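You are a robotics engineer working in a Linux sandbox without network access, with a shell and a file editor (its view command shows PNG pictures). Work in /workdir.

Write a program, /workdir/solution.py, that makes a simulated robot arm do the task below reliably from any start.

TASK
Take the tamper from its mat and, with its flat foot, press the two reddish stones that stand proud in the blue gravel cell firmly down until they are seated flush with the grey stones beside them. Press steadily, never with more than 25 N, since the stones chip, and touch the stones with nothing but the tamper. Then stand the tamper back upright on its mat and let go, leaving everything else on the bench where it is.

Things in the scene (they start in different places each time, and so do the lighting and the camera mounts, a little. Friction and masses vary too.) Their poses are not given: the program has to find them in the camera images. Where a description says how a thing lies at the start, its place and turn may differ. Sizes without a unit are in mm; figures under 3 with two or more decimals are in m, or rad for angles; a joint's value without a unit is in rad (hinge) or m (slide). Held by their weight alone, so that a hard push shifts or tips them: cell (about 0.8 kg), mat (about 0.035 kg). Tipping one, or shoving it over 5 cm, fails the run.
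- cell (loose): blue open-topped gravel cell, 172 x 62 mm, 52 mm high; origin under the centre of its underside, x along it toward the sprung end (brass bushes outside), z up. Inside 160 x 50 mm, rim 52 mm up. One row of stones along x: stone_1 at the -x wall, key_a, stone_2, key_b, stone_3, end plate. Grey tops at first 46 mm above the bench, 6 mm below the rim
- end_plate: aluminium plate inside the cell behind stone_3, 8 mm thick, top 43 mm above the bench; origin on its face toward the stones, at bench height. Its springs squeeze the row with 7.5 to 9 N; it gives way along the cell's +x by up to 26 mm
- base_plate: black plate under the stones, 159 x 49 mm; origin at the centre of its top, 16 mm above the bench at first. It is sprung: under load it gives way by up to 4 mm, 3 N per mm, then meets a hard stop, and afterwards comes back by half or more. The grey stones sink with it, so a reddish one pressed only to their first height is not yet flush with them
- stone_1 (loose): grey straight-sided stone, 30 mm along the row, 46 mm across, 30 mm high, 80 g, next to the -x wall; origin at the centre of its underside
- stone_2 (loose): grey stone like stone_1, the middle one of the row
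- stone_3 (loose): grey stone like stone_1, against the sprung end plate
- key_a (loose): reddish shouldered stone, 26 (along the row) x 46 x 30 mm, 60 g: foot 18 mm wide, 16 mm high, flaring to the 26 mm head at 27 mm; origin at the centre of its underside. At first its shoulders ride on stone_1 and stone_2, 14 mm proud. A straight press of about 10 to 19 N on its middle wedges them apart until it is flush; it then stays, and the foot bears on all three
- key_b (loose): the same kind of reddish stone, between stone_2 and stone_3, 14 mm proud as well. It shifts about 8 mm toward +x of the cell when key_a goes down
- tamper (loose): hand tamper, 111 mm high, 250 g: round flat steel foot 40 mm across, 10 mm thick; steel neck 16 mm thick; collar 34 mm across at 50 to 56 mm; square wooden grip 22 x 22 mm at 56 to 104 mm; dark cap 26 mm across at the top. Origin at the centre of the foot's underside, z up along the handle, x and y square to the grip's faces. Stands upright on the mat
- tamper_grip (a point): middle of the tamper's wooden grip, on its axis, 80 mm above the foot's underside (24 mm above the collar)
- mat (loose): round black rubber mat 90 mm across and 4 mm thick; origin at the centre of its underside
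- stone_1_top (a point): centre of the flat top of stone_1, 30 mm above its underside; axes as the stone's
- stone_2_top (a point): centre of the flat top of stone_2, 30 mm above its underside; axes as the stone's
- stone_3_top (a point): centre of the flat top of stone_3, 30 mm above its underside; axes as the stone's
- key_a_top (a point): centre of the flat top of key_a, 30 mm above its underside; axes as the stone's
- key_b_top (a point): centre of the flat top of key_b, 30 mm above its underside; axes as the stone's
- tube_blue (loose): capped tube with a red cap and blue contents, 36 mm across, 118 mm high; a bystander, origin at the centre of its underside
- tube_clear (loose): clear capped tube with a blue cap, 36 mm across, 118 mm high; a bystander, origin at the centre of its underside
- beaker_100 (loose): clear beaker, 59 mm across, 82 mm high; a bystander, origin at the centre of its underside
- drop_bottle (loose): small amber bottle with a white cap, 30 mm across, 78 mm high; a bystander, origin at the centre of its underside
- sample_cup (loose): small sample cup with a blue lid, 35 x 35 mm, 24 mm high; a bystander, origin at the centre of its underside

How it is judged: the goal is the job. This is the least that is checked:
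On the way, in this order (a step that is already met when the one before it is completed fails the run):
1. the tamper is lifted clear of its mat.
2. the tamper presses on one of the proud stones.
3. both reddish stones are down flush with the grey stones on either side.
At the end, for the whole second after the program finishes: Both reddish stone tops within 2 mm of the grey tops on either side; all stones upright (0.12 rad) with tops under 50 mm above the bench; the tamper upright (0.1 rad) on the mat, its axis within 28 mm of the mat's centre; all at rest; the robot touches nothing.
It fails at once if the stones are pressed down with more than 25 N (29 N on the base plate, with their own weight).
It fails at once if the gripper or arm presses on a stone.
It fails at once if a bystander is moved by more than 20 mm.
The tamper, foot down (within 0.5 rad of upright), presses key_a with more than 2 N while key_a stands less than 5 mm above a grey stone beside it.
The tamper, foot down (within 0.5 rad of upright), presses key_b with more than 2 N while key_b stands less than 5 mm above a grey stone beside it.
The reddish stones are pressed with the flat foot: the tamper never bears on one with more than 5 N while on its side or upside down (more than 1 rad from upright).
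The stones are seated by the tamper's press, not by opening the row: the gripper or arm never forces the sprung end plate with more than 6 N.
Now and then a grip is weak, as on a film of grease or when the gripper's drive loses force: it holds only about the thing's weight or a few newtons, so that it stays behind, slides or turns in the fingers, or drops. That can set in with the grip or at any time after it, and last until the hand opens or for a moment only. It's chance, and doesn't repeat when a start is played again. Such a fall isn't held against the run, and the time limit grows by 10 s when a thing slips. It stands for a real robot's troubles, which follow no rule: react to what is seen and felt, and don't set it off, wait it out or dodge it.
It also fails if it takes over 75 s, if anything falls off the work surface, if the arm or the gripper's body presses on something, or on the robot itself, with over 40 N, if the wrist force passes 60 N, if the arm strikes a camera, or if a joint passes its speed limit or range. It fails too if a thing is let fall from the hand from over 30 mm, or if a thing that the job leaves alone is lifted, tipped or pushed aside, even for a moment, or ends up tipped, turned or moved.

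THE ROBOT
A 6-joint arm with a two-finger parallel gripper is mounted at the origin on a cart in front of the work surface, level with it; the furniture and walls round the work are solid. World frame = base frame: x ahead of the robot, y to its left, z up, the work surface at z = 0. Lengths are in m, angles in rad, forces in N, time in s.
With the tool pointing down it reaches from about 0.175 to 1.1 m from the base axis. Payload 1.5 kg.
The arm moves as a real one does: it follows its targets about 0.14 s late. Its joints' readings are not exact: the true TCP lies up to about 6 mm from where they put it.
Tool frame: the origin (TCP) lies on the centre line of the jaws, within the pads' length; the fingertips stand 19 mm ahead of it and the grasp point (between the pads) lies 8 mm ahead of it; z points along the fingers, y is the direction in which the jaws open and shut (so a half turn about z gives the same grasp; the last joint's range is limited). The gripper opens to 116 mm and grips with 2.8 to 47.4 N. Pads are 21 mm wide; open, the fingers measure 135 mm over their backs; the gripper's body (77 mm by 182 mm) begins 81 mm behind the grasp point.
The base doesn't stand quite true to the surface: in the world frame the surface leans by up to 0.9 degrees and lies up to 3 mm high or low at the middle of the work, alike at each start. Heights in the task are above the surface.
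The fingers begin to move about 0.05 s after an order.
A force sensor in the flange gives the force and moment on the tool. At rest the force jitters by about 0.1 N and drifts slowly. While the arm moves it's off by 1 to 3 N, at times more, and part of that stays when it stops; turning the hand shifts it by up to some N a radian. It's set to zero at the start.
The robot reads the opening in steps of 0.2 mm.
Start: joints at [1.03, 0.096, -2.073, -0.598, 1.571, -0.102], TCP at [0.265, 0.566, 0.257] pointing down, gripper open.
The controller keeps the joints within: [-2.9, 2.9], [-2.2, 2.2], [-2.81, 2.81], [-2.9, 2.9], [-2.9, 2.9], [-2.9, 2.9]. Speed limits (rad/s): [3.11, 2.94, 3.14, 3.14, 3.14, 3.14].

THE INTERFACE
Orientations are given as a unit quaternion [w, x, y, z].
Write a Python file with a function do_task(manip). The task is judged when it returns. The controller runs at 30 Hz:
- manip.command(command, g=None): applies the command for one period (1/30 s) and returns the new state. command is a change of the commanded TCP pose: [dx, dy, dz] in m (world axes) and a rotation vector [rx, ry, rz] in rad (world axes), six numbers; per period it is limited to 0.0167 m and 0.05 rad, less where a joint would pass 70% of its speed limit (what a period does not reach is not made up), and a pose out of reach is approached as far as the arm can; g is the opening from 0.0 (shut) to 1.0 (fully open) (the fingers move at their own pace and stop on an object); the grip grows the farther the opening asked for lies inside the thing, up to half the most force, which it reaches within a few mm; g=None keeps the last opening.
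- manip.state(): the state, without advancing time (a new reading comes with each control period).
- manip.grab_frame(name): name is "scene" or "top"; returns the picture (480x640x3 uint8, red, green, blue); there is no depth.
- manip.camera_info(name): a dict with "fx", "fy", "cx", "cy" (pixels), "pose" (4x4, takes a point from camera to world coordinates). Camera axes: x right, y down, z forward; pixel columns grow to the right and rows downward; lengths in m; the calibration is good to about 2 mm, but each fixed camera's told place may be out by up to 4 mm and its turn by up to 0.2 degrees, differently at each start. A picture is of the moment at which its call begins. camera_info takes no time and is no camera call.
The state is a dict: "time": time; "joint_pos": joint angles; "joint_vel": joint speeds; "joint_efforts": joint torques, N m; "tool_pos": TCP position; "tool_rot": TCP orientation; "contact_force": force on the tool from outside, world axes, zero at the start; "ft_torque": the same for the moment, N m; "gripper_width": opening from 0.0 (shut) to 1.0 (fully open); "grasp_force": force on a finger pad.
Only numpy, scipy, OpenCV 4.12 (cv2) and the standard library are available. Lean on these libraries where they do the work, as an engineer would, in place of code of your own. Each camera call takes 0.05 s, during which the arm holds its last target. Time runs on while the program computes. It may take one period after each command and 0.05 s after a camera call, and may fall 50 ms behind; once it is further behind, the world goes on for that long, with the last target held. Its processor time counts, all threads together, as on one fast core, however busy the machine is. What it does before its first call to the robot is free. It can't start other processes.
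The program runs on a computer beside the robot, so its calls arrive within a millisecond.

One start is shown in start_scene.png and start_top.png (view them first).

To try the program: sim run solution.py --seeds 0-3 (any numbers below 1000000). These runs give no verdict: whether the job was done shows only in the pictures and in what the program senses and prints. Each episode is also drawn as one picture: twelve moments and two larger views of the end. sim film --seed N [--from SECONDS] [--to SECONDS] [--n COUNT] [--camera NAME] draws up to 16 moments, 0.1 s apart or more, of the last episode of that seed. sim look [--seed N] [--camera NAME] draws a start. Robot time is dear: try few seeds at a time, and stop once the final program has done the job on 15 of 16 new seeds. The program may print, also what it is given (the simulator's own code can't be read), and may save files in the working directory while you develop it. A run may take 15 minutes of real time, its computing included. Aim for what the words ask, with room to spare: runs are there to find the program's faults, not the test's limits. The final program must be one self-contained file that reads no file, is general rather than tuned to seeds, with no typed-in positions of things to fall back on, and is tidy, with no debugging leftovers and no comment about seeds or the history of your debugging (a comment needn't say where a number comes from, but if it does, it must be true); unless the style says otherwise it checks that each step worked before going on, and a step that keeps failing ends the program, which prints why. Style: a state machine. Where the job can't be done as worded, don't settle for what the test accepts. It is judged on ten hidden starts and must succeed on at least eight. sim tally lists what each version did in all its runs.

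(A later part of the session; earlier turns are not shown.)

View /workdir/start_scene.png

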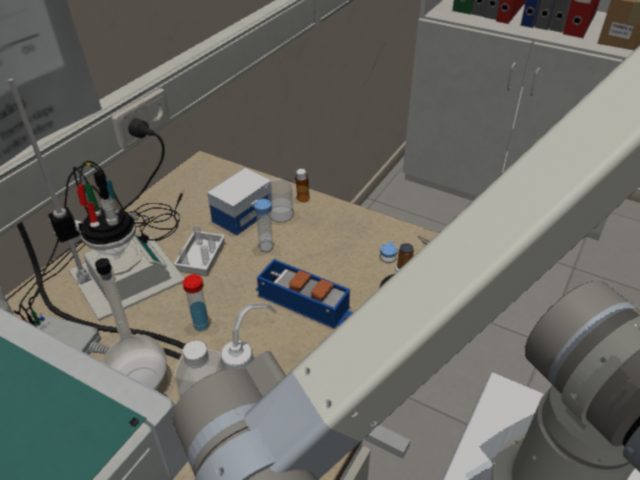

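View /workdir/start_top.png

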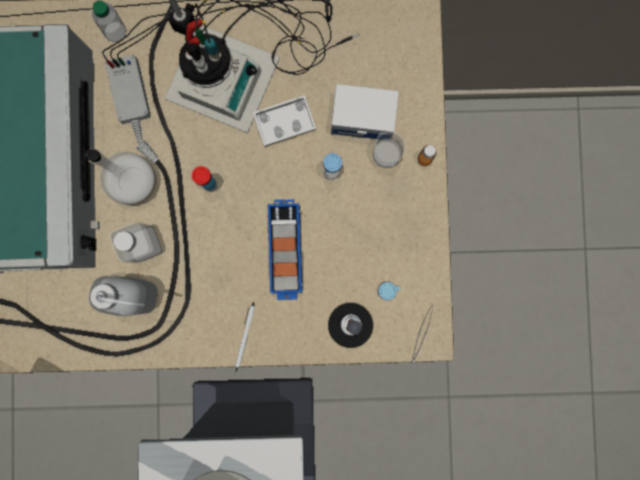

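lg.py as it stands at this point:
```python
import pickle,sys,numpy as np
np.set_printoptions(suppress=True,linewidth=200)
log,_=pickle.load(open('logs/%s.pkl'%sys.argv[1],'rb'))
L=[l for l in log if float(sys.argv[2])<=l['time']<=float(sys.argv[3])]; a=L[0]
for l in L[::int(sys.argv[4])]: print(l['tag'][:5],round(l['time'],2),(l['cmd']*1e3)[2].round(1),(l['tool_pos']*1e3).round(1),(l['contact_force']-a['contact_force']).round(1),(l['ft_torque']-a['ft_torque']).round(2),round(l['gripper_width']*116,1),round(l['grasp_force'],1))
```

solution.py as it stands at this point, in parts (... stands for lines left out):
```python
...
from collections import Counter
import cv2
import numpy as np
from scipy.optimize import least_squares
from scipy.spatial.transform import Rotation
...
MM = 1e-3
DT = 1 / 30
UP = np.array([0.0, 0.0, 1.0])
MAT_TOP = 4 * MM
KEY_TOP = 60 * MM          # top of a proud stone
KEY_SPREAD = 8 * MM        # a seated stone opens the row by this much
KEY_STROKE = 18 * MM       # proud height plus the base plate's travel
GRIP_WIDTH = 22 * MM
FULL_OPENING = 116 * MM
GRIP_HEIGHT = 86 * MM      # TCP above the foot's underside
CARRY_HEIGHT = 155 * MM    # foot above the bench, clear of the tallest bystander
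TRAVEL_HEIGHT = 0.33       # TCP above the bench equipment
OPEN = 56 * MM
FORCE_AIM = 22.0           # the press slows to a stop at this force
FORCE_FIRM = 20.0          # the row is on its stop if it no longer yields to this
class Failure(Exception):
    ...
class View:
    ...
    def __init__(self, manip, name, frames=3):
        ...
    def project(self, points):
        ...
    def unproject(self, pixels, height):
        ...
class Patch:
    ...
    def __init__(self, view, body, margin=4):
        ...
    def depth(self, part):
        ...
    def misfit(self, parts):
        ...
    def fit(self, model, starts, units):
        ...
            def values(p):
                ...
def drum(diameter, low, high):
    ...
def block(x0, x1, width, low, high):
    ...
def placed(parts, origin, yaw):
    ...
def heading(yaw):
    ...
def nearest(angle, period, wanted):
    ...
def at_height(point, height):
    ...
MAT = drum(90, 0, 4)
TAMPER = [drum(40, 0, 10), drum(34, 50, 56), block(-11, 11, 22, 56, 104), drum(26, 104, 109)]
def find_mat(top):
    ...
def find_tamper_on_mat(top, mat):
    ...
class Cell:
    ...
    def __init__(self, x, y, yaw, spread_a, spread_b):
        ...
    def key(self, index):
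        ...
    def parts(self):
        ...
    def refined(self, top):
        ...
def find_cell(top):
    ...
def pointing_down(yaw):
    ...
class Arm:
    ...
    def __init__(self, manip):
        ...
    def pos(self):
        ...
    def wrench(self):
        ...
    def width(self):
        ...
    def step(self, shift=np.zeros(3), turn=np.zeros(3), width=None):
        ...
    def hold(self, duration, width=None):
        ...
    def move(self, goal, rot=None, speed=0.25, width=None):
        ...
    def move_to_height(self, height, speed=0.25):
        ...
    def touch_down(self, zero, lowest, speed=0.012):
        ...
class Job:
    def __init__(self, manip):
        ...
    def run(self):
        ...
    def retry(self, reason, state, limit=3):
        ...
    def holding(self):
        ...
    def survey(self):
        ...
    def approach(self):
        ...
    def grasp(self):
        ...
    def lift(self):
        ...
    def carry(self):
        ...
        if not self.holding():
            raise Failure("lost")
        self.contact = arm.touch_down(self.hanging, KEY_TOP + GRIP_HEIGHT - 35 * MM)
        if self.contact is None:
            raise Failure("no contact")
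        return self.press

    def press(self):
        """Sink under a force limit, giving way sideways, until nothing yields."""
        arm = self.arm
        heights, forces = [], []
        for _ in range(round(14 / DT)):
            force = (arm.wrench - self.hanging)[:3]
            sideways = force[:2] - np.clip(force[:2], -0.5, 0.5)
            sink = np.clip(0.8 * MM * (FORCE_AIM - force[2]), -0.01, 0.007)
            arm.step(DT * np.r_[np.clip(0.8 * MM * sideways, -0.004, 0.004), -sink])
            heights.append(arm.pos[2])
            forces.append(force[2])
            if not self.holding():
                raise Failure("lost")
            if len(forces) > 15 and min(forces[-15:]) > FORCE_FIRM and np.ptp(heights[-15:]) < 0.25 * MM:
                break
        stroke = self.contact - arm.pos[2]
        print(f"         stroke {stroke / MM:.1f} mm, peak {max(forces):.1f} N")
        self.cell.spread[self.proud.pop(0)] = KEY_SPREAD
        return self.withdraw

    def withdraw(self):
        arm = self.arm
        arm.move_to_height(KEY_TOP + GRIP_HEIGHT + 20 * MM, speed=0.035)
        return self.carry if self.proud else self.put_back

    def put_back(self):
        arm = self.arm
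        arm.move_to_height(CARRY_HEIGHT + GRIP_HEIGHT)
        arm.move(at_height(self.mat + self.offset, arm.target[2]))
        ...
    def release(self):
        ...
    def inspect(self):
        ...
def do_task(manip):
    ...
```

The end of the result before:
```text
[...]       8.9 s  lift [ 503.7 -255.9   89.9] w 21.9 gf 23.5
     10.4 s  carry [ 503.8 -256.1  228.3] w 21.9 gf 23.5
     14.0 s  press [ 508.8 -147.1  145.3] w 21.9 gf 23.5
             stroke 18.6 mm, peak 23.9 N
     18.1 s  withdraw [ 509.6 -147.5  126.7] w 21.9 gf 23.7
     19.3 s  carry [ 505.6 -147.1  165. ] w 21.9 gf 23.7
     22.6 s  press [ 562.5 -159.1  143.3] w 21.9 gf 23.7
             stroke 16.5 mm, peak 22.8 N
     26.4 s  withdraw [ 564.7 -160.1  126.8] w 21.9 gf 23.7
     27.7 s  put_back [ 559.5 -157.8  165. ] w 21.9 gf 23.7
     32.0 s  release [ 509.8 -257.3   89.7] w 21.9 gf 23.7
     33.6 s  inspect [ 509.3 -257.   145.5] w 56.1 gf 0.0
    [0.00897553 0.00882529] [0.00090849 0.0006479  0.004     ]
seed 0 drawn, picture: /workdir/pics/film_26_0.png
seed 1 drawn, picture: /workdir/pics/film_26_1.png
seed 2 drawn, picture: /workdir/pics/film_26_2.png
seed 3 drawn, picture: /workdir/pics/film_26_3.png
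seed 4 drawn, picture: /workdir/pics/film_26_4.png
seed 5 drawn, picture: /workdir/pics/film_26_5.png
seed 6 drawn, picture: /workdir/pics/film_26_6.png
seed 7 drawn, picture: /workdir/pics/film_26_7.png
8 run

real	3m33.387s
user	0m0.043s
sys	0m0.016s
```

```bash
cd /workdir; python3 lg.py 466003 14.0 19.9 2; echo;  python3 lg.py 466003 22.4 27 3; echo; python3 lg.py 466003 8.5 14 3; echo; python3 lg.py 457344 6.3 9 2
```

```text
carry 14.02 150.4 [525.8 -37.6 152.8] [0. 0. 0.] [0. 0. 0.] 21.9 23.7
carry 14.08 149.6 [525.8 -37.6 152. ] [-0.2  0.1 -0. ] [ 0.02  0.01 -0.  ] 21.9 23.7
carry 14.15 148.8 [525.8 -37.6 151.2] [0.  0.4 0.6] [ 0.01  0.   -0.01] 21.9 23.7
carry 14.22 148.0 [525.8 -37.6 150.4] [-0.   0.6  0.6] [ 0.02  0.02 -0.01] 21.9 23.7
carry 14.28 147.2 [525.8 -37.6 149.6] [-0.2  0.5  0.2] [0.02 0.01 0.  ] 21.9 23.7
carry 14.35 146.4 [525.8 -37.6 148.8] [0.1 0.3 0.5] [ 0.02  0.02 -0.01] 21.9 23.7
carry 14.42 145.6 [525.8 -37.6 148. ] [-0.1  0.7  0.1] [ 0.02 -0.    0.  ] 21.9 23.7
carry 14.48 144.8 [525.9 -37.6 147.3] [-2.2  1.   5.7] [0.19 0.71 0.01] 21.9 23.7
press 14.55 144.3 [526.2 -37.6 146.9] [-3.5  1.   7.8] [ 0.22  0.96 -0.02] 21.9 23.7
press 14.62 143.9 [526.3 -37.7 146.4] [-4.1  1.1  8.9] [ 0.24  1.13 -0.01] 21.9 23.7
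press 14.68 143.4 [526.3 -37.7 145.9] [-3.9  0.9 10.1] [ 0.24  1.17 -0.  ] 21.9 23.7
press 14.75 142.9 [526.3 -37.7 145.6] [-4.5  1.1 10.8] [ 0.24  1.23 -0.01] 21.9 23.7
press 14.82 142.5 [526.3 -37.7 145.3] [-4.7  0.9 11.6] [ 0.26  1.3  -0.  ] 21.9 23.7
press 14.88 142.0 [526.2 -37.6 145. ] [-4.4  1.  12.3] [ 0.25  1.3  -0.02] 21.9 23.7
press 14.95 141.5 [526.2 -37.6 144.7] [-4.7  0.9 12.9] [ 0.25  1.31 -0.  ] 21.9 23.7
press 15.02 141.1 [526.2 -37.6 144.4] [-4.4  1.1 13.2] [ 0.25  1.22 -0.01] 21.9 23.7
press 15.08 140.6 [526.2 -37.6 144.2] [-3.9  0.9 13.5] [ 0.22  1.13 -0.  ] 21.9 23.7
press 15.15 140.1 [526.2 -37.6 143.9] [-3.5  1.1 13.6] [0.21 1.06 0.01] 21.9 23.7
press 15.22 139.7 [526.2 -37.6 143.6] [-3.   0.8 13.8] [0.2  0.96 0.  ] 21.9 23.7
press 15.28 139.2 [526.2 -37.6 143.3] [-3.2  1.1 13.8] [0.19 0.91 0.01] 21.9 23.7
press 15.35 138.7 [526.2 -37.6 143. ] [-2.9  0.7 14.5] [ 0.19  0.84 -0.  ] 21.9 23.7
press 15.42 138.3 [526.3 -37.6 142.7] [-2.6  1.1 14.5] [ 0.18  0.76 -0.  ] 21.9 23.7
press 15.48 137.9 [526.3 -37.6 142.4] [-2.6  0.9 14.4] [0.17 0.69 0.  ] 21.9 23.7
press 15.55 137.5 [526.3 -37.7 142.1] [-2.1  0.7 14.3] [0.16 0.62 0.  ] 21.9 23.7
press 15.62 137.0 [526.4 -37.6 141.8] [-2.2  0.8 14.7] [0.18 0.59 0.  ] 21.9 23.7
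press 15.68 136.6 [526.4 -37.7 141.5] [-1.4  1.  14.8] [0.17 0.49 0.01] 21.9 23.7
press 15.75 136.2 [526.4 -37.7 141.2] [-1.7  0.8 15.2] [0.18 0.48 0.01] 21.9 23.7
press 15.82 135.9 [526.5 -37.7 140.9] [-1.6  1.2 15. ] [0.17 0.41 0.  ] 21.9 23.7
press 15.88 135.5 [526.5 -37.7 140.6] [-1.   1.  15.5] [0.17 0.38 0.01] 21.9 23.7
press 15.95 135.1 [526.6 -37.7 140.3] [-1.3  0.8 15.4] [0.16 0.33 0.02] 21.9 23.7
press 16.02 134.7 [526.7 -37.7 140. ] [-1.1  0.6 15.9] [0.17 0.31 0.  ] 21.9 23.7
press 16.08 134.3 [526.7 -37.7 139.7] [-0.9  0.8 16. ] [0.15 0.27 0.  ] 21.9 23.7
press 16.15 134.0 [526.8 -37.7 139.4] [-1.   0.9 15.8] [0.15 0.2  0.01] 21.9 23.7
press 16.22 133.6 [526.9 -37.7 139.1] [-0.7  0.7 16.3] [ 0.14  0.17 -0.01] 21.9 23.7
press 16.28 133.3 [526.9 -37.8 138.9] [-0.5  0.7 16. ] [ 0.14  0.11 -0.01] 21.9 23.7
press 16.35 133.0 [527.  -37.8 138.6] [-0.7  0.8 16.1] [ 0.14  0.12 -0.  ] 21.9 23.7
press 16.42 132.6 [527.1 -37.8 138.3] [-0.2  0.7 16.1] [ 0.15  0.08 -0.01] 21.9 23.7
press 16.48 132.3 [527.1 -37.8 138. ] [-0.5  0.8 16.5] [ 0.14  0.06 -0.  ] 21.9 23.7
press 16.55 132.0 [527.2 -37.8 137.7] [-0.1  0.7 16.8] [ 0.14  0.06 -0.  ] 21.9 23.7
press 16.62 131.7 [527.2 -37.8 137.5] [-0.1  0.6 16.3] [ 0.15  0.03 -0.01] 21.9 23.7
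press 16.68 131.4 [527.3 -37.8 137.2] [-0.2  0.7 16.7] [ 0.15 -0.    0.01] 21.9 23.7
press 16.75 131.0 [527.4 -37.9 137. ] [ 0.2  0.5 16.6] [ 0.13 -0.04  0.  ] 21.9 23.7
press 16.82 130.7 [527.4 -37.9 136.7] [ 0.3  0.6 16.6] [ 0.14 -0.07  0.  ] 21.9 23.7
press 16.88 130.4 [527.5 -37.9 136.4] [ 0.2  0.3 16.8] [ 0.13 -0.1  -0.  ] 21.9 23.7
press 16.95 130.1 [527.6 -37.9 136.2] [ 0.3  0.7 16.9] [ 0.13 -0.13 -0.  ] 21.9 23.7
press 17.02 129.8 [527.6 -37.9 135.9] [ 0.2  0.5 17.2] [ 0.14 -0.13  0.  ] 21.9 23.7
press 17.08 129.5 [527.7 -37.9 135.7] [ 0.6  0.5 17. ] [ 0.13 -0.16 -0.01] 21.9 23.7
press 17.15 129.2 [527.8 -37.9 135.4] [ 0.5  0.8 17. ] [ 0.13 -0.16 -0.01] 21.9 23.7
press 17.22 129.0 [527.8 -37.9 135.2] [ 0.5  0.5 17.1] [ 0.13 -0.18  0.01] 21.9 23.7
press 17.28 128.7 [527.9 -37.9 134.9] [ 0.3  0.6 17.3] [ 0.14 -0.22 -0.  ] 21.9 23.7
press 17.35 128.4 [527.9 -37.9 134.7] [ 0.6  0.8 17.1] [ 0.13 -0.25  0.  ] 21.9 23.7
press 17.42 128.1 [528.  -38.  134.5] [ 0.7  0.7 17.2] [ 0.13 -0.22  0.01] 21.9 23.7
press 17.48 127.9 [528.  -38.  134.2] [ 0.9  0.7 17.8] [ 0.14 -0.24  0.  ] 21.9 23.7
press 17.55 127.6 [528.1 -38.  134. ] [ 1.1  0.9 17.4] [ 0.13 -0.28 -0.  ] 21.9 23.7
press 17.62 127.3 [528.2 -38.  133.8] [ 0.6  0.7 17.6] [ 0.14 -0.28  0.  ] 21.9 23.7
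press 17.68 127.1 [528.2 -38.  133.6] [ 0.9  1.1 17.2] [ 0.13 -0.31  0.  ] 21.9 23.7
press 17.75 126.7 [527.4 -37.9 132.4] [2.  0.  3.2] [-0.05 -0.48  0.  ] 21.9 23.7
press 17.82 126.2 [526.  -37.6 130.8] [2.9 0.1 8. ] [-0.13 -0.91 -0.  ] 21.9 23.7
press 17.88 125.8 [526.2 -37.6 130.5] [ 2.9 -0.1 17.3] [-0.08 -0.51 -0.01] 21.9 23.7
press 17.95 125.6 [526.2 -37.6 130.2] [ 2.2  0.  17.6] [-0.07 -0.45 -0.01] 21.9 23.7
press 18.02 125.3 [526.2 -37.6 129.9] [ 1.8 -0.  18.4] [-0.06 -0.29 -0.  ] 21.9 23.7
press 18.08 125.1 [526.2 -37.7 129.6] [ 1.2 -0.2 19. ] [-0.05 -0.17 -0.01] 21.9 23.7
press 18.15 124.9 [526.3 -37.7 129.3] [ 1.1 -0.1 19.6] [-0.03 -0.07 -0.02] 21.9 23.7
press 18.22 124.8 [526.3 -37.7 129.1] [-0.8  0.2 23. ] [ 0.    0.35 -0.02] 21.9 23.7
press 18.28 124.9 [526.4 -37.7 129.1] [-2.2  0.2 25.4] [ 0.05  0.82 -0.02] 21.9 23.7
press 18.35 125.0 [526.4 -37.7 129.1] [-1.8  0.1 25. ] [ 0.02  0.7  -0.02] 21.9 23.7
press 18.42 125.1 [526.4 -37.7 129.1] [-1.9 -0.1 24.6] [ 0.02  0.7  -0.02] 21.9 23.7
press 18.48 125.3 [526.4 -37.7 129.1] [-2.   0.  24.4] [ 0.02  0.7  -0.02] 21.9 23.7
press 18.55 125.4 [526.4 -37.7 129.1] [-1.7 -0.  24.6] [ 0.02  0.71 -0.01] 21.9 23.7
press 18.62 125.5 [526.4 -37.7 129.1] [-1.9  0.2 24.8] [ 0.02  0.71 -0.02] 21.9 23.7
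press 18.68 125.6 [526.4 -37.7 129.1] [-1.8 -0.1 24.9] [ 0.03  0.69 -0.02] 21.9 23.7
withd 18.75 126.0 [526.4 -37.7 129.1] [-1.9  0.1 24.7] [ 0.03  0.7  -0.02] 21.9 23.7
withd 18.82 127.1 [526.4 -37.7 129.1] [-1.8  0.1 24.8] [ 0.01  0.7  -0.02] 21.9 23.7
withd 18.88 128.8 [526.4 -37.7 129.1] [-1.8  0.  24.8] [ 0.03  0.7  -0.02] 21.9 23.7
withd 18.95 131.0 [526.3 -37.7 129.2] [ 0.8 -0.1 15.5] [-0.09 -0.13 -0.01] 21.9 23.7
withd 19.02 133.6 [525.3 -37.5 129.3] [ 3.1 -0.3  6.8] [-0.11 -0.84 -0.01] 21.9 23.7
withd 19.08 136.6 [524.1 -37.2 130. ] [ 2.6 -0.1  5.9] [-0.08 -0.77 -0.01] 21.9 23.7
withd 19.15 139.8 [522.3 -36.9 131.3] [-0.1  0.3  0.4] [ 0.   -0.1   0.01] 21.9 23.7
withd 19.22 143.2 [520.7 -36.6 133.5] [-0.1  0.7 -0.8] [ 0.03  0.03 -0.  ] 21.9 23.7
withd 19.28 146.7 [520.1 -36.5 136.9] [ 0.2  0.5 -0.2] [ 0.02 -0.02  0.  ] 21.9 23.7
withd 19.35 150.1 [519.4 -36.3 140.3] [ 0.2  0.2 -0.2] [ 0.02 -0.   -0.01] 21.9 23.7
withd 19.42 153.4 [518.5 -36.1 143.5] [0.2 0.2 0.2] [0.03 0.05 0.  ] 21.9 23.7
withd 19.48 156.5 [518.4 -36.1 147.1] [-0.1  0.5 -0.3] [0.03 0.07 0.  ] 21.9 23.7
withd 19.55 159.4 [519.5 -36.3 151.4] [ 0.2  0.3 -0.2] [ 0.02  0.01 -0.01] 21.9 23.7
withd 19.62 161.8 [520.9 -36.6 155.7] [0.5 0.2 0.4] [ 0.02 -0.   -0.01] 21.9 23.7
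withd 19.68 163.8 [521.9 -36.8 159.3] [0.4 0.6 0.5] [ 0.02 -0.01  0.  ] 21.9 23.7
withd 19.75 165.2 [522.3 -36.9 162.1] [0.2 0.6 0.3] [ 0.02 -0.01 -0.01] 21.9 23.7
withd 19.82 165.9 [522.5 -36.9 164.1] [ 0.1  0.4 -0.1] [0.02 0.02 0.  ] 21.9 23.7
carry 19.88 166.0 [522.6 -36.9 165.5] [-0.1  0.4  0. ] [0.03 0.02 0.  ] 21.9 23.7

carry 22.42 149.2 [580.8 -43.2 151.6] [0. 0. 0.] [0. 0. 0.] 21.9 23.7
carry 22.52 148.0 [580.8 -43.2 150.4] [0.  0.4 0.3] [-0.  0. -0.] 21.9 23.7
carry 22.62 146.8 [580.8 -43.2 149.2] [ 0.1  0.1 -0.1] [0.01 0.   0.01] 21.9 23.7
carry 22.72 145.6 [580.8 -43.2 148. ] [-0.2  0.7 -0.2] [0.01 0.01 0.01] 21.9 23.7
carry 22.82 144.4 [580.8 -43.2 146.8] [ 0.1  0.3 -0.2] [0.01 0.01 0.02] 21.9 23.7
carry 22.92 143.2 [580.8 -43.2 145.6] [-0.2  0.7  1. ] [0.   0.04 0.02] 21.9 23.7
press 23.02 142.3 [581.2 -43.3 145. ] [-3.5  1.2  8.6] [0.23 1.08 0.01] 21.9 23.7
press 23.12 141.6 [581.5 -43.4 144.5] [-4.9  1.3 10.7] [0.27 1.4  0.  ] 21.9 23.7
press 23.22 140.9 [581.8 -43.4 144.2] [-4.8  0.9 12.1] [0.27 1.4  0.  ] 21.9 23.7
press 23.32 140.2 [581.6 -43.4 143.8] [-4.6  0.4 13. ] [0.26 1.34 0.01] 21.9 23.7
press 23.42 139.5 [581.6 -43.4 143.4] [-3.9  0.5 12.5] [0.22 1.08 0.  ] 21.9 23.7
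press 23.52 138.8 [581.6 -43.4 143. ] [-3.6  0.5 13.3] [0.2  0.95 0.  ] 21.9 23.7
press 23.62 138.1 [581.6 -43.4 142.5] [-3.2  0.6 13.4] [0.19 0.9  0.01] 21.9 23.7
press 23.72 137.5 [581.7 -43.4 142. ] [-3.3  0.5 14.3] [0.17 0.83 0.01] 21.9 23.7
press 23.82 136.8 [581.7 -43.4 141.6] [-2.4  0.6 14. ] [0.16 0.65 0.01] 21.9 23.7
press 23.92 136.2 [581.8 -43.4 141.1] [-2.   0.6 13.6] [0.16 0.56 0.01] 21.9 23.7
press 24.02 135.5 [581.8 -43.4 140.6] [-1.5  0.6 14.4] [0.16 0.54 0.01] 21.9 23.7
press 24.12 134.9 [581.9 -43.4 140.1] [-1.6  0.4 14.8] [0.14 0.46 0.01] 21.9 23.7
press 24.22 134.3 [582.  -43.4 139.7] [-1.3  0.2 15.1] [0.14 0.39 0.02] 21.9 23.7
press 24.32 133.7 [582.1 -43.5 139.2] [-1.1  0.5 14.9] [0.14 0.34 0.02] 21.9 23.7
press 24.42 133.1 [582.1 -43.5 138.7] [-0.9  0.2 15. ] [0.12 0.22 0.02] 21.9 23.7
press 24.52 132.5 [582.2 -43.5 138.3] [-0.5  0.1 15.2] [0.12 0.2  0.01] 21.9 23.7
press 24.62 132.0 [582.3 -43.5 137.8] [-0.4  0.7 15.3] [0.13 0.15 0.  ] 21.9 23.7
press 24.72 131.4 [582.5 -43.5 137.3] [-0.5  0.3 15.5] [0.11 0.14 0.01] 21.9 23.7
press 24.82 130.9 [582.6 -43.6 136.9] [-0.4  0.1 16. ] [ 0.11  0.13 -0.01] 21.9 23.7
press 24.92 130.4 [582.7 -43.6 136.4] [-0.2  0.2 15.9] [0.12 0.09 0.01] 21.9 23.7
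press 25.02 129.9 [582.8 -43.6 136. ] [-0.1  0.3 16.3] [0.12 0.01 0.01] 21.9 23.7
press 25.12 129.4 [582.9 -43.6 135.5] [ 0.1  0.5 16.5] [ 0.11 -0.02  0.01] 21.9 23.7
press 25.22 128.9 [582.9 -43.6 135.1] [-0.6  0.6 17.2] [0.13 0.11 0.  ] 21.9 23.7
press 25.32 128.5 [583.  -43.6 134.7] [-0.2  0.5 16.8] [ 0.13 -0.01  0.02] 21.9 23.7
press 25.42 128.1 [583.1 -43.6 134.4] [ 0.3  0.4 16.5] [ 0.11 -0.09  0.02] 21.9 23.7
press 25.52 127.7 [583.2 -43.7 134. ] [ 0.6  0.5 16.4] [ 0.11 -0.12  0.01] 21.9 23.7
press 25.62 127.2 [583.3 -43.7 133.7] [ 0.7  0.3 16.7] [ 0.1  -0.16  0.02] 21.9 23.7
press 25.72 126.8 [583.3 -43.7 133.3] [ 1.   0.4 16.6] [ 0.11 -0.2   0.02] 21.9 23.7
press 25.82 126.4 [583.4 -43.7 132.9] [ 0.8  0.6 17.1] [ 0.1  -0.21  0.01] 21.9 23.7
press 25.92 126.0 [583.5 -43.7 132.6] [ 0.9  0.3 17.3] [ 0.12 -0.21  0.02] 21.9 23.7
press 26.02 125.6 [583.6 -43.8 132.2] [ 0.8  0.3 17. ] [ 0.1  -0.28  0.  ] 21.9 23.7
press 26.12 125.0 [582.8 -43.6 130.9] [ 3.6 -0.4  9.4] [-0.13 -0.8   0.02] 21.9 23.7
press 26.22 124.3 [582.8 -43.6 130.2] [ 1.8 -0.2 14.6] [-0.08 -0.39  0.02] 21.9 23.7
press 26.32 123.7 [582.9 -43.6 129.7] [ 0.7  0.1 15.8] [-0.04 -0.1   0.03] 21.9 23.7
press 26.42 123.3 [583.  -43.7 129.2] [-0.6  0.1 19.7] [0.01 0.38 0.02] 21.9 23.7
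press 26.52 123.3 [583.2 -43.7 129.1] [-3.5  0.3 25. ] [0.13 1.2  0.03] 21.9 23.8
press 26.62 123.4 [583.2 -43.7 129.1] [-3.4  0.5 23.7] [0.12 1.08 0.02] 21.9 23.8
press 26.72 123.6 [583.2 -43.7 129.1] [-3.   0.2 24.1] [0.13 1.08 0.01] 21.9 23.8
press 26.82 123.7 [583.3 -43.7 129.1] [-3.1  0.4 23.9] [0.13 1.07 0.03] 21.9 23.8
press 26.92 123.8 [583.2 -43.7 129.1] [-3.1  0.4 23.6] [0.12 1.08 0.02] 21.9 23.8

grasp 8.52 90.0 [ 576.3 -388.2   90.3] [0. 0. 0.] [0. 0. 0.] 21.9 23.5
grasp 8.62 90.0 [ 576.3 -388.3   90.3] [ 0.2 -0.2  0.3] [-0.01  0.01  0.  ] 21.9 23.5
grasp 8.72 90.0 [ 576.3 -388.2   90.3] [-0.1 -0.1  0.1] [ 0.    0.03 -0.01] 21.9 23.5
lift@ 8.82 90.3 [ 576.3 -388.2   90.3] [-0.2 -0.2  0.4] [ 0.    0.02 -0.  ] 21.9 23.5
lift@ 8.92 93.5 [ 576.3 -388.2   90.3] [ 0.  -0.1  0.2] [ 0.01  0.02 -0.  ] 21.9 23.5
lift@ 9.02 97.8 [ 576.3 -388.2   90.4] [ 1.8  0.3 -3.2] [ 0.06 -0.39 -0.01] 21.9 23.5
lift@ 9.12 100.0 [ 575.6 -387.6   92.3] [ 1.3  0.1 -4.1] [ 0.06 -0.29 -0.  ] 21.9 23.5
lift@ 9.22 100.0 [ 575.7 -387.7   96.7] [ 1.6 -0.6 -3.4] [ 0.05 -0.31 -0.01] 21.9 23.5
lift@ 9.32 100.0 [ 575.9 -387.9   99.2] [ 1.5 -0.5 -3.2] [ 0.05 -0.32 -0.02] 21.9 23.5
lift@ 9.42 100.0 [ 575.8 -387.8   99.7] [ 1.6 -0.5 -3.9] [ 0.04 -0.32 -0.01] 21.9 23.5
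lift@ 9.52 100.0 [ 575.7 -387.7   99.7] [ 1.5 -0.7 -3.6] [ 0.06 -0.32 -0.  ] 21.9 23.5
lift@ 9.62 106.6 [ 575.6 -387.6   99.9] [ 1.8 -0.5 -3.8] [ 0.03 -0.32 -0.02] 21.9 23.5
lift@ 9.72 123.8 [ 574.7 -386.9  103.3] [ 1.5 -0.3 -5.3] [ 0.05 -0.31 -0.01] 21.9 23.5
lift@ 9.82 147.9 [ 573.1 -385.6  115. ] [ 1.   0.2 -4.7] [ 0.07 -0.27 -0.  ] 21.9 23.5
lift@ 9.92 175.1 [ 572.7 -385.3  135.9] [ 0.6  1.  -3.7] [ 0.08 -0.28 -0.  ] 21.9 23.5
lift@ 10.02 201.7 [ 573.4 -385.8  162.5] [ 1.3  0.2 -3.8] [ 0.06 -0.33 -0.01] 21.9 23.5
lift@ 10.12 223.9 [ 574.1 -386.4  190. ] [ 1.4 -0.1 -2.8] [ 0.04 -0.33 -0.02] 21.9 23.5
lift@ 10.22 238.0 [ 574.6 -386.8  214.5] [ 1.4 -0.2 -2.1] [ 0.05 -0.31  0.  ] 21.9 23.5
carry 10.32 241.0 [ 575.1 -387.2  232.3] [ 0.8 -0.3 -2.3] [ 0.06 -0.29 -0.01] 21.9 23.5
carry 10.42 241.0 [ 575.4 -387.2  240.3] [ 0.9 -0.8 -2.6] [-0.04 -0.33 -0.01] 21.9 23.5
carry 10.52 241.0 [ 576.5 -383.4  243.4] [ 2.1 -1.2 -2.9] [-0.11 -0.36 -0.02] 21.9 23.5
carry 10.62 241.0 [ 575.2 -369.7  243.8] [ 2.2 -2.2 -2.8] [-0.11 -0.37 -0.01] 21.9 23.5
carry 10.72 241.0 [ 570.4 -346.   241.5] [ 2.2 -1.9 -4.5] [-0.02 -0.31 -0.01] 21.9 23.5
carry 10.82 241.0 [ 566.1 -317.9  241.1] [ 1.9 -1.3 -3.7] [-0.02 -0.33 -0.01] 21.9 23.5
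carry 10.92 241.0 [ 561.7 -285.7  241.5] [ 1.3 -0.4 -2.7] [-0.02 -0.33 -0.02] 21.9 23.5
carry 11.02 241.0 [ 556.7 -250.4  241.8] [ 0.5 -0.2 -1.6] [ 0.03 -0.29 -0.03] 21.9 18.9
carry 11.12 241.0 [ 551.2 -213.4  241.7] [ 1.7 -0.3 -2.4] [ 0.03 -0.34 -0.03] 21.9 23.7
carry 11.22 241.0 [ 545.7 -176.4  241.7] [ 2.3 -0.3 -2.5] [ 0.06 -0.31 -0.03] 21.9 23.7
carry 11.32 241.0 [ 540.4 -140.9  241.8] [ 1.   0.  -3.4] [ 0.08 -0.32 -0.02] 21.9 23.7
carry 11.42 241.0 [ 535.7 -108.4  241.9] [ 0.9  1.1 -3.5] [ 0.1  -0.31 -0.02] 21.9 23.7
carry 11.52 241.0 [531.6 -80.5 242.1] [ 1.7  0.6 -2.5] [ 0.14 -0.32 -0.01] 21.9 23.7
carry 11.62 241.0 [528.5 -58.5 242.2] [ 1.4  0.7 -2.5] [ 0.16 -0.3  -0.  ] 21.9 23.7
carry 11.72 240.2 [526.4 -44.3 242.2] [ 2.   1.2 -2.8] [ 0.18 -0.3  -0.01] 21.9 23.7
carry 11.82 229.3 [525.6 -38.7 241.4] [ 1.1  0.1 -3.8] [ 0.13 -0.24 -0.02] 21.9 23.7
carry 11.92 210.5 [527.4 -38.4 237.7] [ 2.1 -0.4 -1.1] [ 0.04 -0.35 -0.01] 21.9 23.7
carry 12.02 189.7 [527.7 -38.5 222.5] [ 1.  -0.3 -1.9] [ 0.06 -0.31  0.01] 21.9 23.7
carry 12.12 172.9 [526.8 -38.3 201.6] [ 1.1 -0.2 -2.7] [ 0.04 -0.31 -0.02] 21.9 23.7
carry 12.22 166.0 [525.6 -38.1 182.3] [ 1.4  0.2 -3.6] [ 0.04 -0.33 -0.01] 21.9 23.7
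carry 12.32 166.0 [524.5 -37.9 170.5] [ 1.5 -0.1 -4.2] [ 0.06 -0.29 -0.02] 21.9 23.7
carry 12.42 166.0 [525.1 -38.  167.9] [ 1.2 -0.1 -3. ] [ 0.05 -0.34 -0.01] 21.9 23.7
carry 12.52 166.0 [525.9 -38.1 168.3] [ 1.3 -0.2 -3. ] [ 0.03 -0.32 -0.  ] 21.9 23.7
carry 12.62 166.0 [526.1 -38.2 168.5] [ 1.5 -0.6 -2.7] [ 0.03 -0.32  0.  ] 21.9 23.7
carry 12.72 166.0 [526.1 -38.2 168.1] [ 1.3  0.2 -3.1] [ 0.05 -0.33 -0.  ] 21.9 23.7
carry 12.82 164.8 [526.1 -38.2 167.4] [ 1.3  0.  -3. ] [ 0.04 -0.31 -0.01] 21.9 23.7
carry 12.92 163.6 [526.3 -38.2 166.7] [ 1.4 -0.2 -3. ] [ 0.05 -0.32 -0.  ] 21.9 23.7
carry 13.02 162.4 [526.5 -38.3 165.5] [ 1.7  0.1 -3.5] [ 0.06 -0.33 -0.  ] 21.9 23.7
carry 13.12 161.2 [525.9 -38.1 163.7] [ 1.5 -0.4 -3.2] [ 0.04 -0.31 -0.01] 21.9 23.7
carry 13.22 160.0 [525.7 -37.7 162.3] [ 1.8  0.2 -3.2] [ 0.06 -0.33 -0.01] 21.9 23.7
carry 13.32 158.8 [525.7 -37.6 161.1] [ 1.5 -0.4 -3.4] [ 0.05 -0.33 -0.  ] 21.9 23.7
carry 13.42 157.6 [525.8 -37.5 160. ] [ 1.3 -0.2 -3.2] [ 0.05 -0.32 -0.01] 21.9 23.7
carry 13.52 156.4 [525.8 -37.6 158.8] [ 1.5  0.1 -3.4] [ 0.06 -0.31  0.  ] 21.9 23.7
carry 13.62 155.2 [525.8 -37.6 157.6] [ 1.4 -0.2 -3.1] [ 0.04 -0.33 -0.02] 21.9 23.7
carry 13.72 154.0 [525.8 -37.6 156.4] [ 1.4 -0.5 -3.2] [ 0.03 -0.32 -0.03] 21.9 23.7
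carry 13.82 152.8 [525.8 -37.6 155.2] [ 1.4  0.1 -2.7] [ 0.05 -0.32 -0.01] 21.9 23.7
carry 13.92 151.6 [525.8 -37.6 154. ] [ 1.2 -0.3 -3.2] [ 0.04 -0.33 -0.02] 21.9 23.7

grasp 6.32 90.0 [ 413.5 -256.4   91. ] [0. 0. 0.] [0. 0. 0.] 56.1 0.0
grasp 6.38 90.0 [ 413.5 -256.4   91. ] [ 0.3 -0.3  0. ] [ 0.01 -0.01  0.01] 56.1 0.0
grasp 6.45 90.0 [ 413.5 -256.4   91. ] [ 0.3 -0.3  0. ] [-0.01 -0.01  0.  ] 55.7 0.0
grasp 6.52 90.0 [ 413.5 -256.4   91. ] [0.1 0.1 0.1] [0.01 0.   0.01] 54.7 0.0
grasp 6.58 90.0 [ 413.5 -256.4   91. ] [0.1 0.  0.3] [-0.01 -0.    0.01] 53.2 0.0
grasp 6.65 90.0 [ 413.5 -256.4   91. ] [ 0.4 -0.  -0. ] [0.01 0.   0.02] 51.6 0.0
grasp 6.72 90.0 [ 413.5 -256.4   91. ] [ 0.1 -0.3 -0. ] [ 0.   -0.    0.02] 49.9 0.0
grasp 6.78 90.0 [ 413.5 -256.4   91. ] [0.2 0.1 0.1] [ 0.01 -0.01  0.01] 48.4 0.0
grasp 6.85 90.0 [ 413.5 -256.4   91. ] [0.5 0.1 0.1] [ 0.   -0.01  0.01] 46.8 0.0
grasp 6.92 90.0 [ 413.5 -256.4   91. ] [ 0.2 -0.  -0.1] [0.   0.01 0.02] 45.1 0.0
grasp 6.98 90.0 [ 413.5 -256.4   91. ] [ 0.2 -0.3 -0.1] [ 0.01 -0.    0.01] 43.6 0.0
grasp 7.05 90.0 [ 413.5 -256.4   91. ] [ 0.1 -0.3 -0. ] [0.01 0.   0.02] 42.1 0.0
grasp 7.12 90.0 [ 413.5 -256.3   90.8] [ 0.1 -0.2  0.1] [-0.  0. -0.] 40.3 0.0
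grasp 7.18 90.0 [ 413.4 -256.3   90.6] [-0.  0.  0.] [ 0.01 -0.01  0.01] 38.8 0.0
grasp 7.25 90.0 [ 413.4 -256.3   90.5] [ 0.2 -0.4  0.4] [-0.    0.    0.01] 37.3 0.0
grasp 7.32 90.0 [ 413.3 -256.2   90.5] [ 0.2 -0.   0.3] [-0.02  0.01  0.02] 35.6 0.0
grasp 7.38 90.0 [ 413.3 -256.2   90.5] [ 0.1 -0.2  0.1] [-0.01 -0.01  0.02] 34.0 0.0
grasp 7.45 90.0 [ 413.4 -256.3   90.6] [ 0.5 -0.5  0.3] [-0.04 -0.11  0.02] 32.3 0.3
grasp 7.52 90.0 [ 413.4 -256.2   90.5] [ 0.5 -0.3 -0.2] [-0.01 -0.07  0.02] 31.8 0.2
grasp 7.58 90.0 [ 413.3 -256.2   90.3] [ 0.  -0.4  0.1] [-0.    0.    0.01] 33.7 0.0
grasp 7.65 90.0 [ 413.  -256.    89.5] [ 0.2 -0.2  0.2] [-0.01 -0.01  0.02] 34.2 0.0
grasp 7.72 90.0 [ 412.8 -255.4   88.2] [-0.4 -0.1 -0.5] [0.02 0.03 0.02] 34.2 0.0
grasp 7.78 90.0 [ 413.7 -255.4   88. ] [ 0.1 -0.4 -0.1] [0.01 0.01 0.02] 34.4 0.0
grasp 7.85 90.0 [ 415.3 -256.    88.7] [ 0.1 -0.5 -0.6] [-0.01  0.    0.03] 34.4 0.0
grasp 7.92 90.0 [ 416.8 -256.6   89.6] [ 0.4 -0.2 -0.3] [-0.    0.01 -0.  ] 34.4 0.0
grasp 7.98 90.0 [ 417.7 -256.9   90.2] [-0.1 -0.  -0.2] [ 0.01 -0.   -0.01] 34.4 0.0
grasp 8.05 90.0 [ 418.2 -257.    90.5] [ 0.1 -0.  -0.3] [0.02 0.01 0.  ] 33.3 0.0
grasp 8.12 90.0 [ 418.5 -257.    90.7] [-0.  -0.4 -0.3] [ 0.01  0.   -0.01] 31.6 0.0
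grasp 8.18 90.0 [ 418.7 -257.    90.7] [-0.1 -0.3 -0.1] [ 0.02  0.02 -0.  ] 29.7 0.0
grasp 8.25 90.0 [ 418.7 -256.9   90.7] [-0.8  0.5  0.6] [0.05 0.17 0.01] 27.7 0.3
grasp 8.32 90.0 [ 418.5 -256.8   90.5] [-0.7  0.2  0.4] [ 0.05  0.19 -0.  ] 25.8 0.4
grasp 8.38 90.0 [ 418.5 -256.6   90.4] [-0.1  0.9 -0.3] [0.17 0.04 0.01] 23.8 7.2
grasp 8.45 90.0 [ 418.5 -256.6   90.4] [ 0.2  0.4 -0.8] [ 0.09 -0.05  0.  ] 23.3 22.8
grasp 8.52 90.0 [ 418.5 -256.6   90.4] [ 0.1  0.5 -1.1] [ 0.08 -0.04  0.01] 23.3 22.8
grasp 8.58 90.0 [ 418.5 -256.6   90.4] [ 0.3  0.3 -1. ] [ 0.08 -0.05  0.02] 23.3 22.8
grasp 8.65 90.0 [ 418.5 -256.6   90.4] [ 0.2  0.5 -1. ] [ 0.08 -0.04  0.02] 23.3 22.8
grasp 8.72 90.0 [ 418.5 -256.6   90.4] [ 0.3  0.3 -0.9] [ 0.1  -0.04  0.01] 23.3 22.8
grasp 8.78 90.0 [ 418.5 -256.6   90.4] [ 0.   0.4 -0.9] [ 0.09 -0.06  0.01] 23.3 22.8
lift@ 8.85 91.0 [ 418.5 -256.6   90.4] [ 0.3  0.1 -0.3] [ 0.09 -0.06  0.02] 23.3 22.8
lift@ 8.92 93.5 [ 418.6 -256.6   90.4] [0.2 0.6 0.7] [ 0.13 -0.05  0.01] 23.3 22.8
lift@ 8.98 96.5 [ 418.3 -256.5   90.5] [ 0.  -0.4 -2.7] [-0.02 -0.01  0.02] 23.3 22.7
```

```bash
cd /workdir; python3 lg.py 466003 10.8 11.2 1
python3 - <<'E'
s=open('solution.py').read()
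a=s.index('    def press(self):'); b=s.index('    def withdraw(self):')
s=s[:a]+'''    def press(self):
        """Sink, ever more slowly as the force grows, and give way sideways."""
        arm = self.arm
        forces, peak = [], 0.0
        for _ in range(round(14 / DT)):
            force = (arm.wrench - self.hanging)[:3]
            forces.append(force[2])
            peak = max(peak, np.mean(forces[-3:]))
            stroke = self.contact - arm.pos[2]
            if peak > (19.0 if stroke > 15 * MM else 21.5):
                break
            sideways = force[:2] - np.clip(force[:2], -0.5, 0.5)
            sink = np.clip(0.5 * (20.5 - peak), 0.8, 7) * MM
            arm.step(DT * np.r_[np.clip(0.8 * sideways, -4, 4) * MM, -sink])
            if not self.holding():
                raise Failure("lost")
        for _ in range(10):
            arm.step(); forces.append((arm.wrench - self.hanging)[2])
        stroke = self.contact - arm.pos[2]
        print(f"         stroke {stroke / MM:.1f} mm, peak {max(forces):.1f} N")
        self.cell.spread[self.proud.pop(0)] = KEY_SPREAD
        return self.withdraw

'''+s[b:]
open('solution.py','w').write(s)
w=open('wrap.txt').read()
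w=w.replace("        a=a+(","        if _L.tag.startswith('press'): _L.grab_frame('scene')\n        a=a+(")
w=w.replace("        _L.tag='end';","""        low=[round(l['time'],1) for l in _L.log if l['grasp_force']<20 and l['tag'][:4] in ('lift','carr','pres','with','put_')]
        if low: builtins.print('WEAK',low[0],low[-1],len(low))
        _L.tag='end';""")
open('wrap.txt','w').write(w)
E
cat solution.py wrap.txt > dev.py; sim run dev.py --seeds 8-19 > r.txt; grep -E "^seed.*(ran|fail)|log |stroke|WEAK|stopped|lift|release|^    \[|peaks" r.txt | sed 's/(forces.*limit)//'
cat solution.py > inj.py; cat >> inj.py <<'E'
def lift(self):
    arm=self.arm; z=arm.target[2]
    zero=arm.hold(.6,width=23*MM)
    print('collar',arm.touch_down(zero,z-.03,.006)); arm.move_to_height(z-.004); zero=arm.hold(.5)
    for i in range(200):
        arm.step(.006*DT*UP)
        if arm.wrench[2]-zero[2]<-1.5: break
    print('cap',arm.pos[2],arm.width)
    arm.move_to_height(z+.05); print(arm.hold(.5)-zero,arm.width)
    arm.move_to_height(z+.02); zero=arm.hold(.5); print('down',arm.touch_down(zero,z-.03,.006))
Job.lift=lift
E
sim run inj.py --seeds 6
```

```text
carry 10.82 241.0 [ 566.1 -317.9  241.1] [0. 0. 0.] [0. 0. 0.] 21.9 23.5
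carry 10.85 241.0 [ 564.7 -307.6  241.2] [ 0.  -0.   0.7] [ 0.   -0.    0.02] 21.9 23.5
carry 10.88 241.0 [ 563.2 -296.9  241.4] [-0.4  0.5  0.5] [ 0.02  0.   -0.01] 21.9 23.5
carry 10.92 241.0 [ 561.7 -285.7  241.5] [-0.6  0.8  1. ] [ 0.01 -0.01 -0.01] 21.9 23.5
carry 10.95 241.0 [ 560.1 -274.2  241.6] [-1.3  0.2  0.9] [ 0.02 -0.   -0.01] 21.9 23.5
carry 10.98 241.0 [ 558.4 -262.5  241.7] [-2.   0.6  0.6] [ 0.    0.12 -0.01] 21.9 23.7
carry 11.02 241.0 [ 556.7 -250.4  241.8] [-1.4  1.1  2.1] [ 0.05  0.04 -0.01] 21.9 18.9
carry 11.05 241.0 [ 554.8 -238.2  241.7] [-1.4  1.1  0.9] [ 0.05 -0.    0.01] 21.9 23.7
carry 11.08 241.0 [ 553.  -225.8  241.7] [-0.8  0.9  0.6] [ 0.06  0.01 -0.02] 21.9 23.7
carry 11.12 241.0 [ 551.2 -213.4  241.7] [-0.2  1.   1.3] [ 0.06 -0.02 -0.01] 21.9 23.7
carry 11.15 241.0 [ 549.3 -201.   241.7] [1.  1.5 0.7] [0.08 0.01 0.  ] 21.9 23.7
carry 11.18 241.0 [ 547.5 -188.6  241.7] [ 1.1  0.4 -0.3] [ 0.08 -0.   -0.  ] 21.9 23.7
seed 8: ran (49.37 s, 1.13 s of it while the program computed)
  peaks : {'wrist_N': 20.1, 'joint_speed': 0.56}
    log 456166
      9.5 s  lift [ 410.1 -320.1   90. ] w 21.9 gf 23.7
             stroke 17.7 mm, peak 20.5 N
             stroke 16.3 mm, peak 22.5 N
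     43.7 s  release [ 403.5 -320.3   90. ] w 21.9 gf 23.7
    [0.00976895 0.007618  ] [0.00096896 0.00037281 0.004     ]
seed 9: ran (49.2 s, 0.5 s of it while the program computed)
  peaks : {'wrist_N': 17.85, 'joint_speed': 0.49}
    log 453642
      9.4 s  lift [ 574.1 -385.5   90.5] w 21.9 gf 23.6
             stroke 18.2 mm, peak 19.8 N
             stroke 15.1 mm, peak 20.0 N
     43.2 s  release [ 565.3 -387.2   89.8] w 21.9 gf 23.7
    [0.00832092 0.01074491] [0.00130779 0.00034341 0.004     ]
seed 10: ran (42.11 s, 0.68 s of it while the program computed)
  peaks : {'wrist_N': 18.05, 'joint_speed': 0.47}
    log 469831
      8.7 s  lift [ 556.2 -246.9   90.4] w 21.9 gf 23.6
             stroke 18.4 mm, peak 20.3 N
             stroke 16.4 mm, peak 20.3 N
     36.4 s  release [ 554.1 -240.7   90.3] w 21.9 gf 23.7
    [0.00930393 0.00755992] [ 3.30325215e-04 -9.32860383e-05  4.00000000e-03]
seed 11: ran (40.69 s, 0.49 s of it while the program computed)
  peaks : {'wrist_N': 20.51, 'joint_speed': 0.5}
    log 459079
      9.0 s  lift [ 442.  -276.    90.6] w 21.9 gf 23.6
             stroke 18.4 mm, peak 22.2 N
             stroke 16.7 mm, peak 23.6 N
     35.4 s  release [ 441.2 -271.1   90.5] w 21.9 gf 23.7
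    [0.00787341 0.01197689] [1.11354052e-03 6.34651174e-05 4.00000000e-03]
seed 12: ran (49.98 s, 0.34 s of it while the program computed)
  peaks : {'wrist_N': 20.15, 'joint_speed': 0.41}
    log 463010
      9.1 s  lift [ 551.2 -316.1   90.5] w 21.9 gf 23.7
             stroke 20.3 mm, peak 19.4 N
             stroke 16.5 mm, peak 22.9 N
     44.1 s  release [ 555.9 -316.6   83. ] w 21.9 gf 27.8
    [0.00775775 0.00638383] [ 0.00084865 -0.00014209  0.004     ]
seed 13: ran (40.24 s, 0.31 s of it while the program computed)
  peaks : {'wrist_N': 20.3, 'joint_speed': 0.47}
    log 480929
      8.4 s  lift [ 521.  -270.1   90.5] w 22.1 gf 23.6
             stroke 18.5 mm, peak 21.1 N
             stroke 16.5 mm, peak 23.1 N
     34.6 s  release [ 527.7 -265.5   90.3] w 21.9 gf 23.8
    [0.00938271 0.00736108] [0.00043607 0.00032174 0.004     ]
seed 14: ran (45.43 s, 0.3 s of it while the program computed)
  peaks : {'wrist_N': 19.87, 'joint_speed': 0.51}
    log 457108
      9.2 s  lift [ 457.8 -332.2   89.8] w 22.4 gf 23.2
             stroke 18.4 mm, peak 22.4 N
             stroke 16.2 mm, peak 22.6 N
     40.0 s  release [ 456.1 -337.1   89.8] w 22.2 gf 23.3
    [0.0081488  0.00981581] [0.0009893  0.00036856 0.004     ]
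seed 15: ran (44.8 s, 0.33 s of it while the program computed)
  peaks : {'wrist_N': 21.22, 'joint_speed': 0.39}
    log 459468
      8.8 s  lift [ 520.7 -244.6   90.5] w 22.1 gf 23.5
             stroke 18.4 mm, peak 21.2 N
             stroke 16.3 mm, peak 23.5 N
     39.2 s  release [ 516.6 -240.5   90.3] w 21.9 gf 23.8
    [0.00849607 0.0075163 ] [-5.71704960e-05  1.52479094e-04  4.00000000e-03]
seed 16: ran (49.94 s, 0.24 s of it while the program computed)
  peaks : {'wrist_N': 21.83, 'joint_speed': 0.52}
    log 456273
      8.7 s  lift [ 395.6 -217.3   90.6] w 21.9 gf 11.3
     12.1 s  lift [ 396.  -217.4   91.1] w 21.9 gf 7.4
     15.4 s  lift [ 395.6 -217.4   90.5] w 21.9 gf 23.7
             stroke 18.2 mm, peak 20.2 N
             stroke 16.1 mm, peak 24.4 N
     44.8 s  release [ 394.  -210.6   90.4] w 21.9 gf 23.8
    [0.00985606 0.00727254] [0.00031413 0.00017825 0.004     ]
    WEAK 8.7 13.7 100
seed 17: ran (41.17 s, 0.37 s of it while the program computed)
  peaks : {'wrist_N': 19.6, 'joint_speed': 0.37}
    log 478868
      9.2 s  lift [ 560.3 -335.    90.4] w 22.2 gf 23.4
             stroke 18.6 mm, peak 21.3 N
             stroke 16.7 mm, peak 22.9 N
     35.3 s  release [ 564.4 -338.4   90.2] w 21.9 gf 23.7
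    [0.00872077 0.00741244] [ 0.00089405 -0.00042434  0.004     ]
seed 18: ran (47.14 s, 0.24 s of it while the program computed)
  peaks : {'wrist_N': 19.22, 'joint_speed': 0.44}
    log 451273
      9.3 s  lift [ 532.5 -392.7   90.2] w 22.7 gf 23.0
             stroke 18.3 mm, peak 20.6 N
             stroke 16.2 mm, peak 22.1 N
     41.3 s  release [ 531.6 -385.8   88.8] w 22.7 gf 23.1
    [0.00982174 0.00616682] [ 0.00023152 -0.00085716  0.004     ]
seed 19: ran (43.53 s, 0.33 s of it while the program computed)
  peaks : {'wrist_N': 20.18, 'joint_speed': 0.38}
    log 461365
      9.2 s  lift [ 501.5 -341.8   90.5] w 22.1 gf 23.5
             stroke 18.3 mm, peak 20.6 N
             stroke 16.3 mm, peak 23.1 N
     37.9 s  release [ 500.1 -341.4   90.5] w 22.1 gf 23.6
    [0.00950756 0.00699856] [0.00010942 0.0006849  0.004     ]
seed 6: ran (19.47 s, 0.12 s of it while the program computed)
  peaks (forces smoothed over 0.04 s; joint_speed as a share of its limit): {'wrist_N': 51.89, 'joint_speed': 0.38}
  printed:
      0.0 s  survey
      0.0 s  approach
      6.4 s  grasp
      8.8 s  lift
    collar 0.08354164867182265
    cap 0.08361730742892459 0.023081020513704534
    [ 3.18788657 -2.57320609 -7.3589522  -0.49707816 -0.74393428  0.03844699] 0.023081020513704534
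    down 0.08357746929811966
seed 6 drawn, picture: /workdir/pics/film_39_6.png
1 run
```

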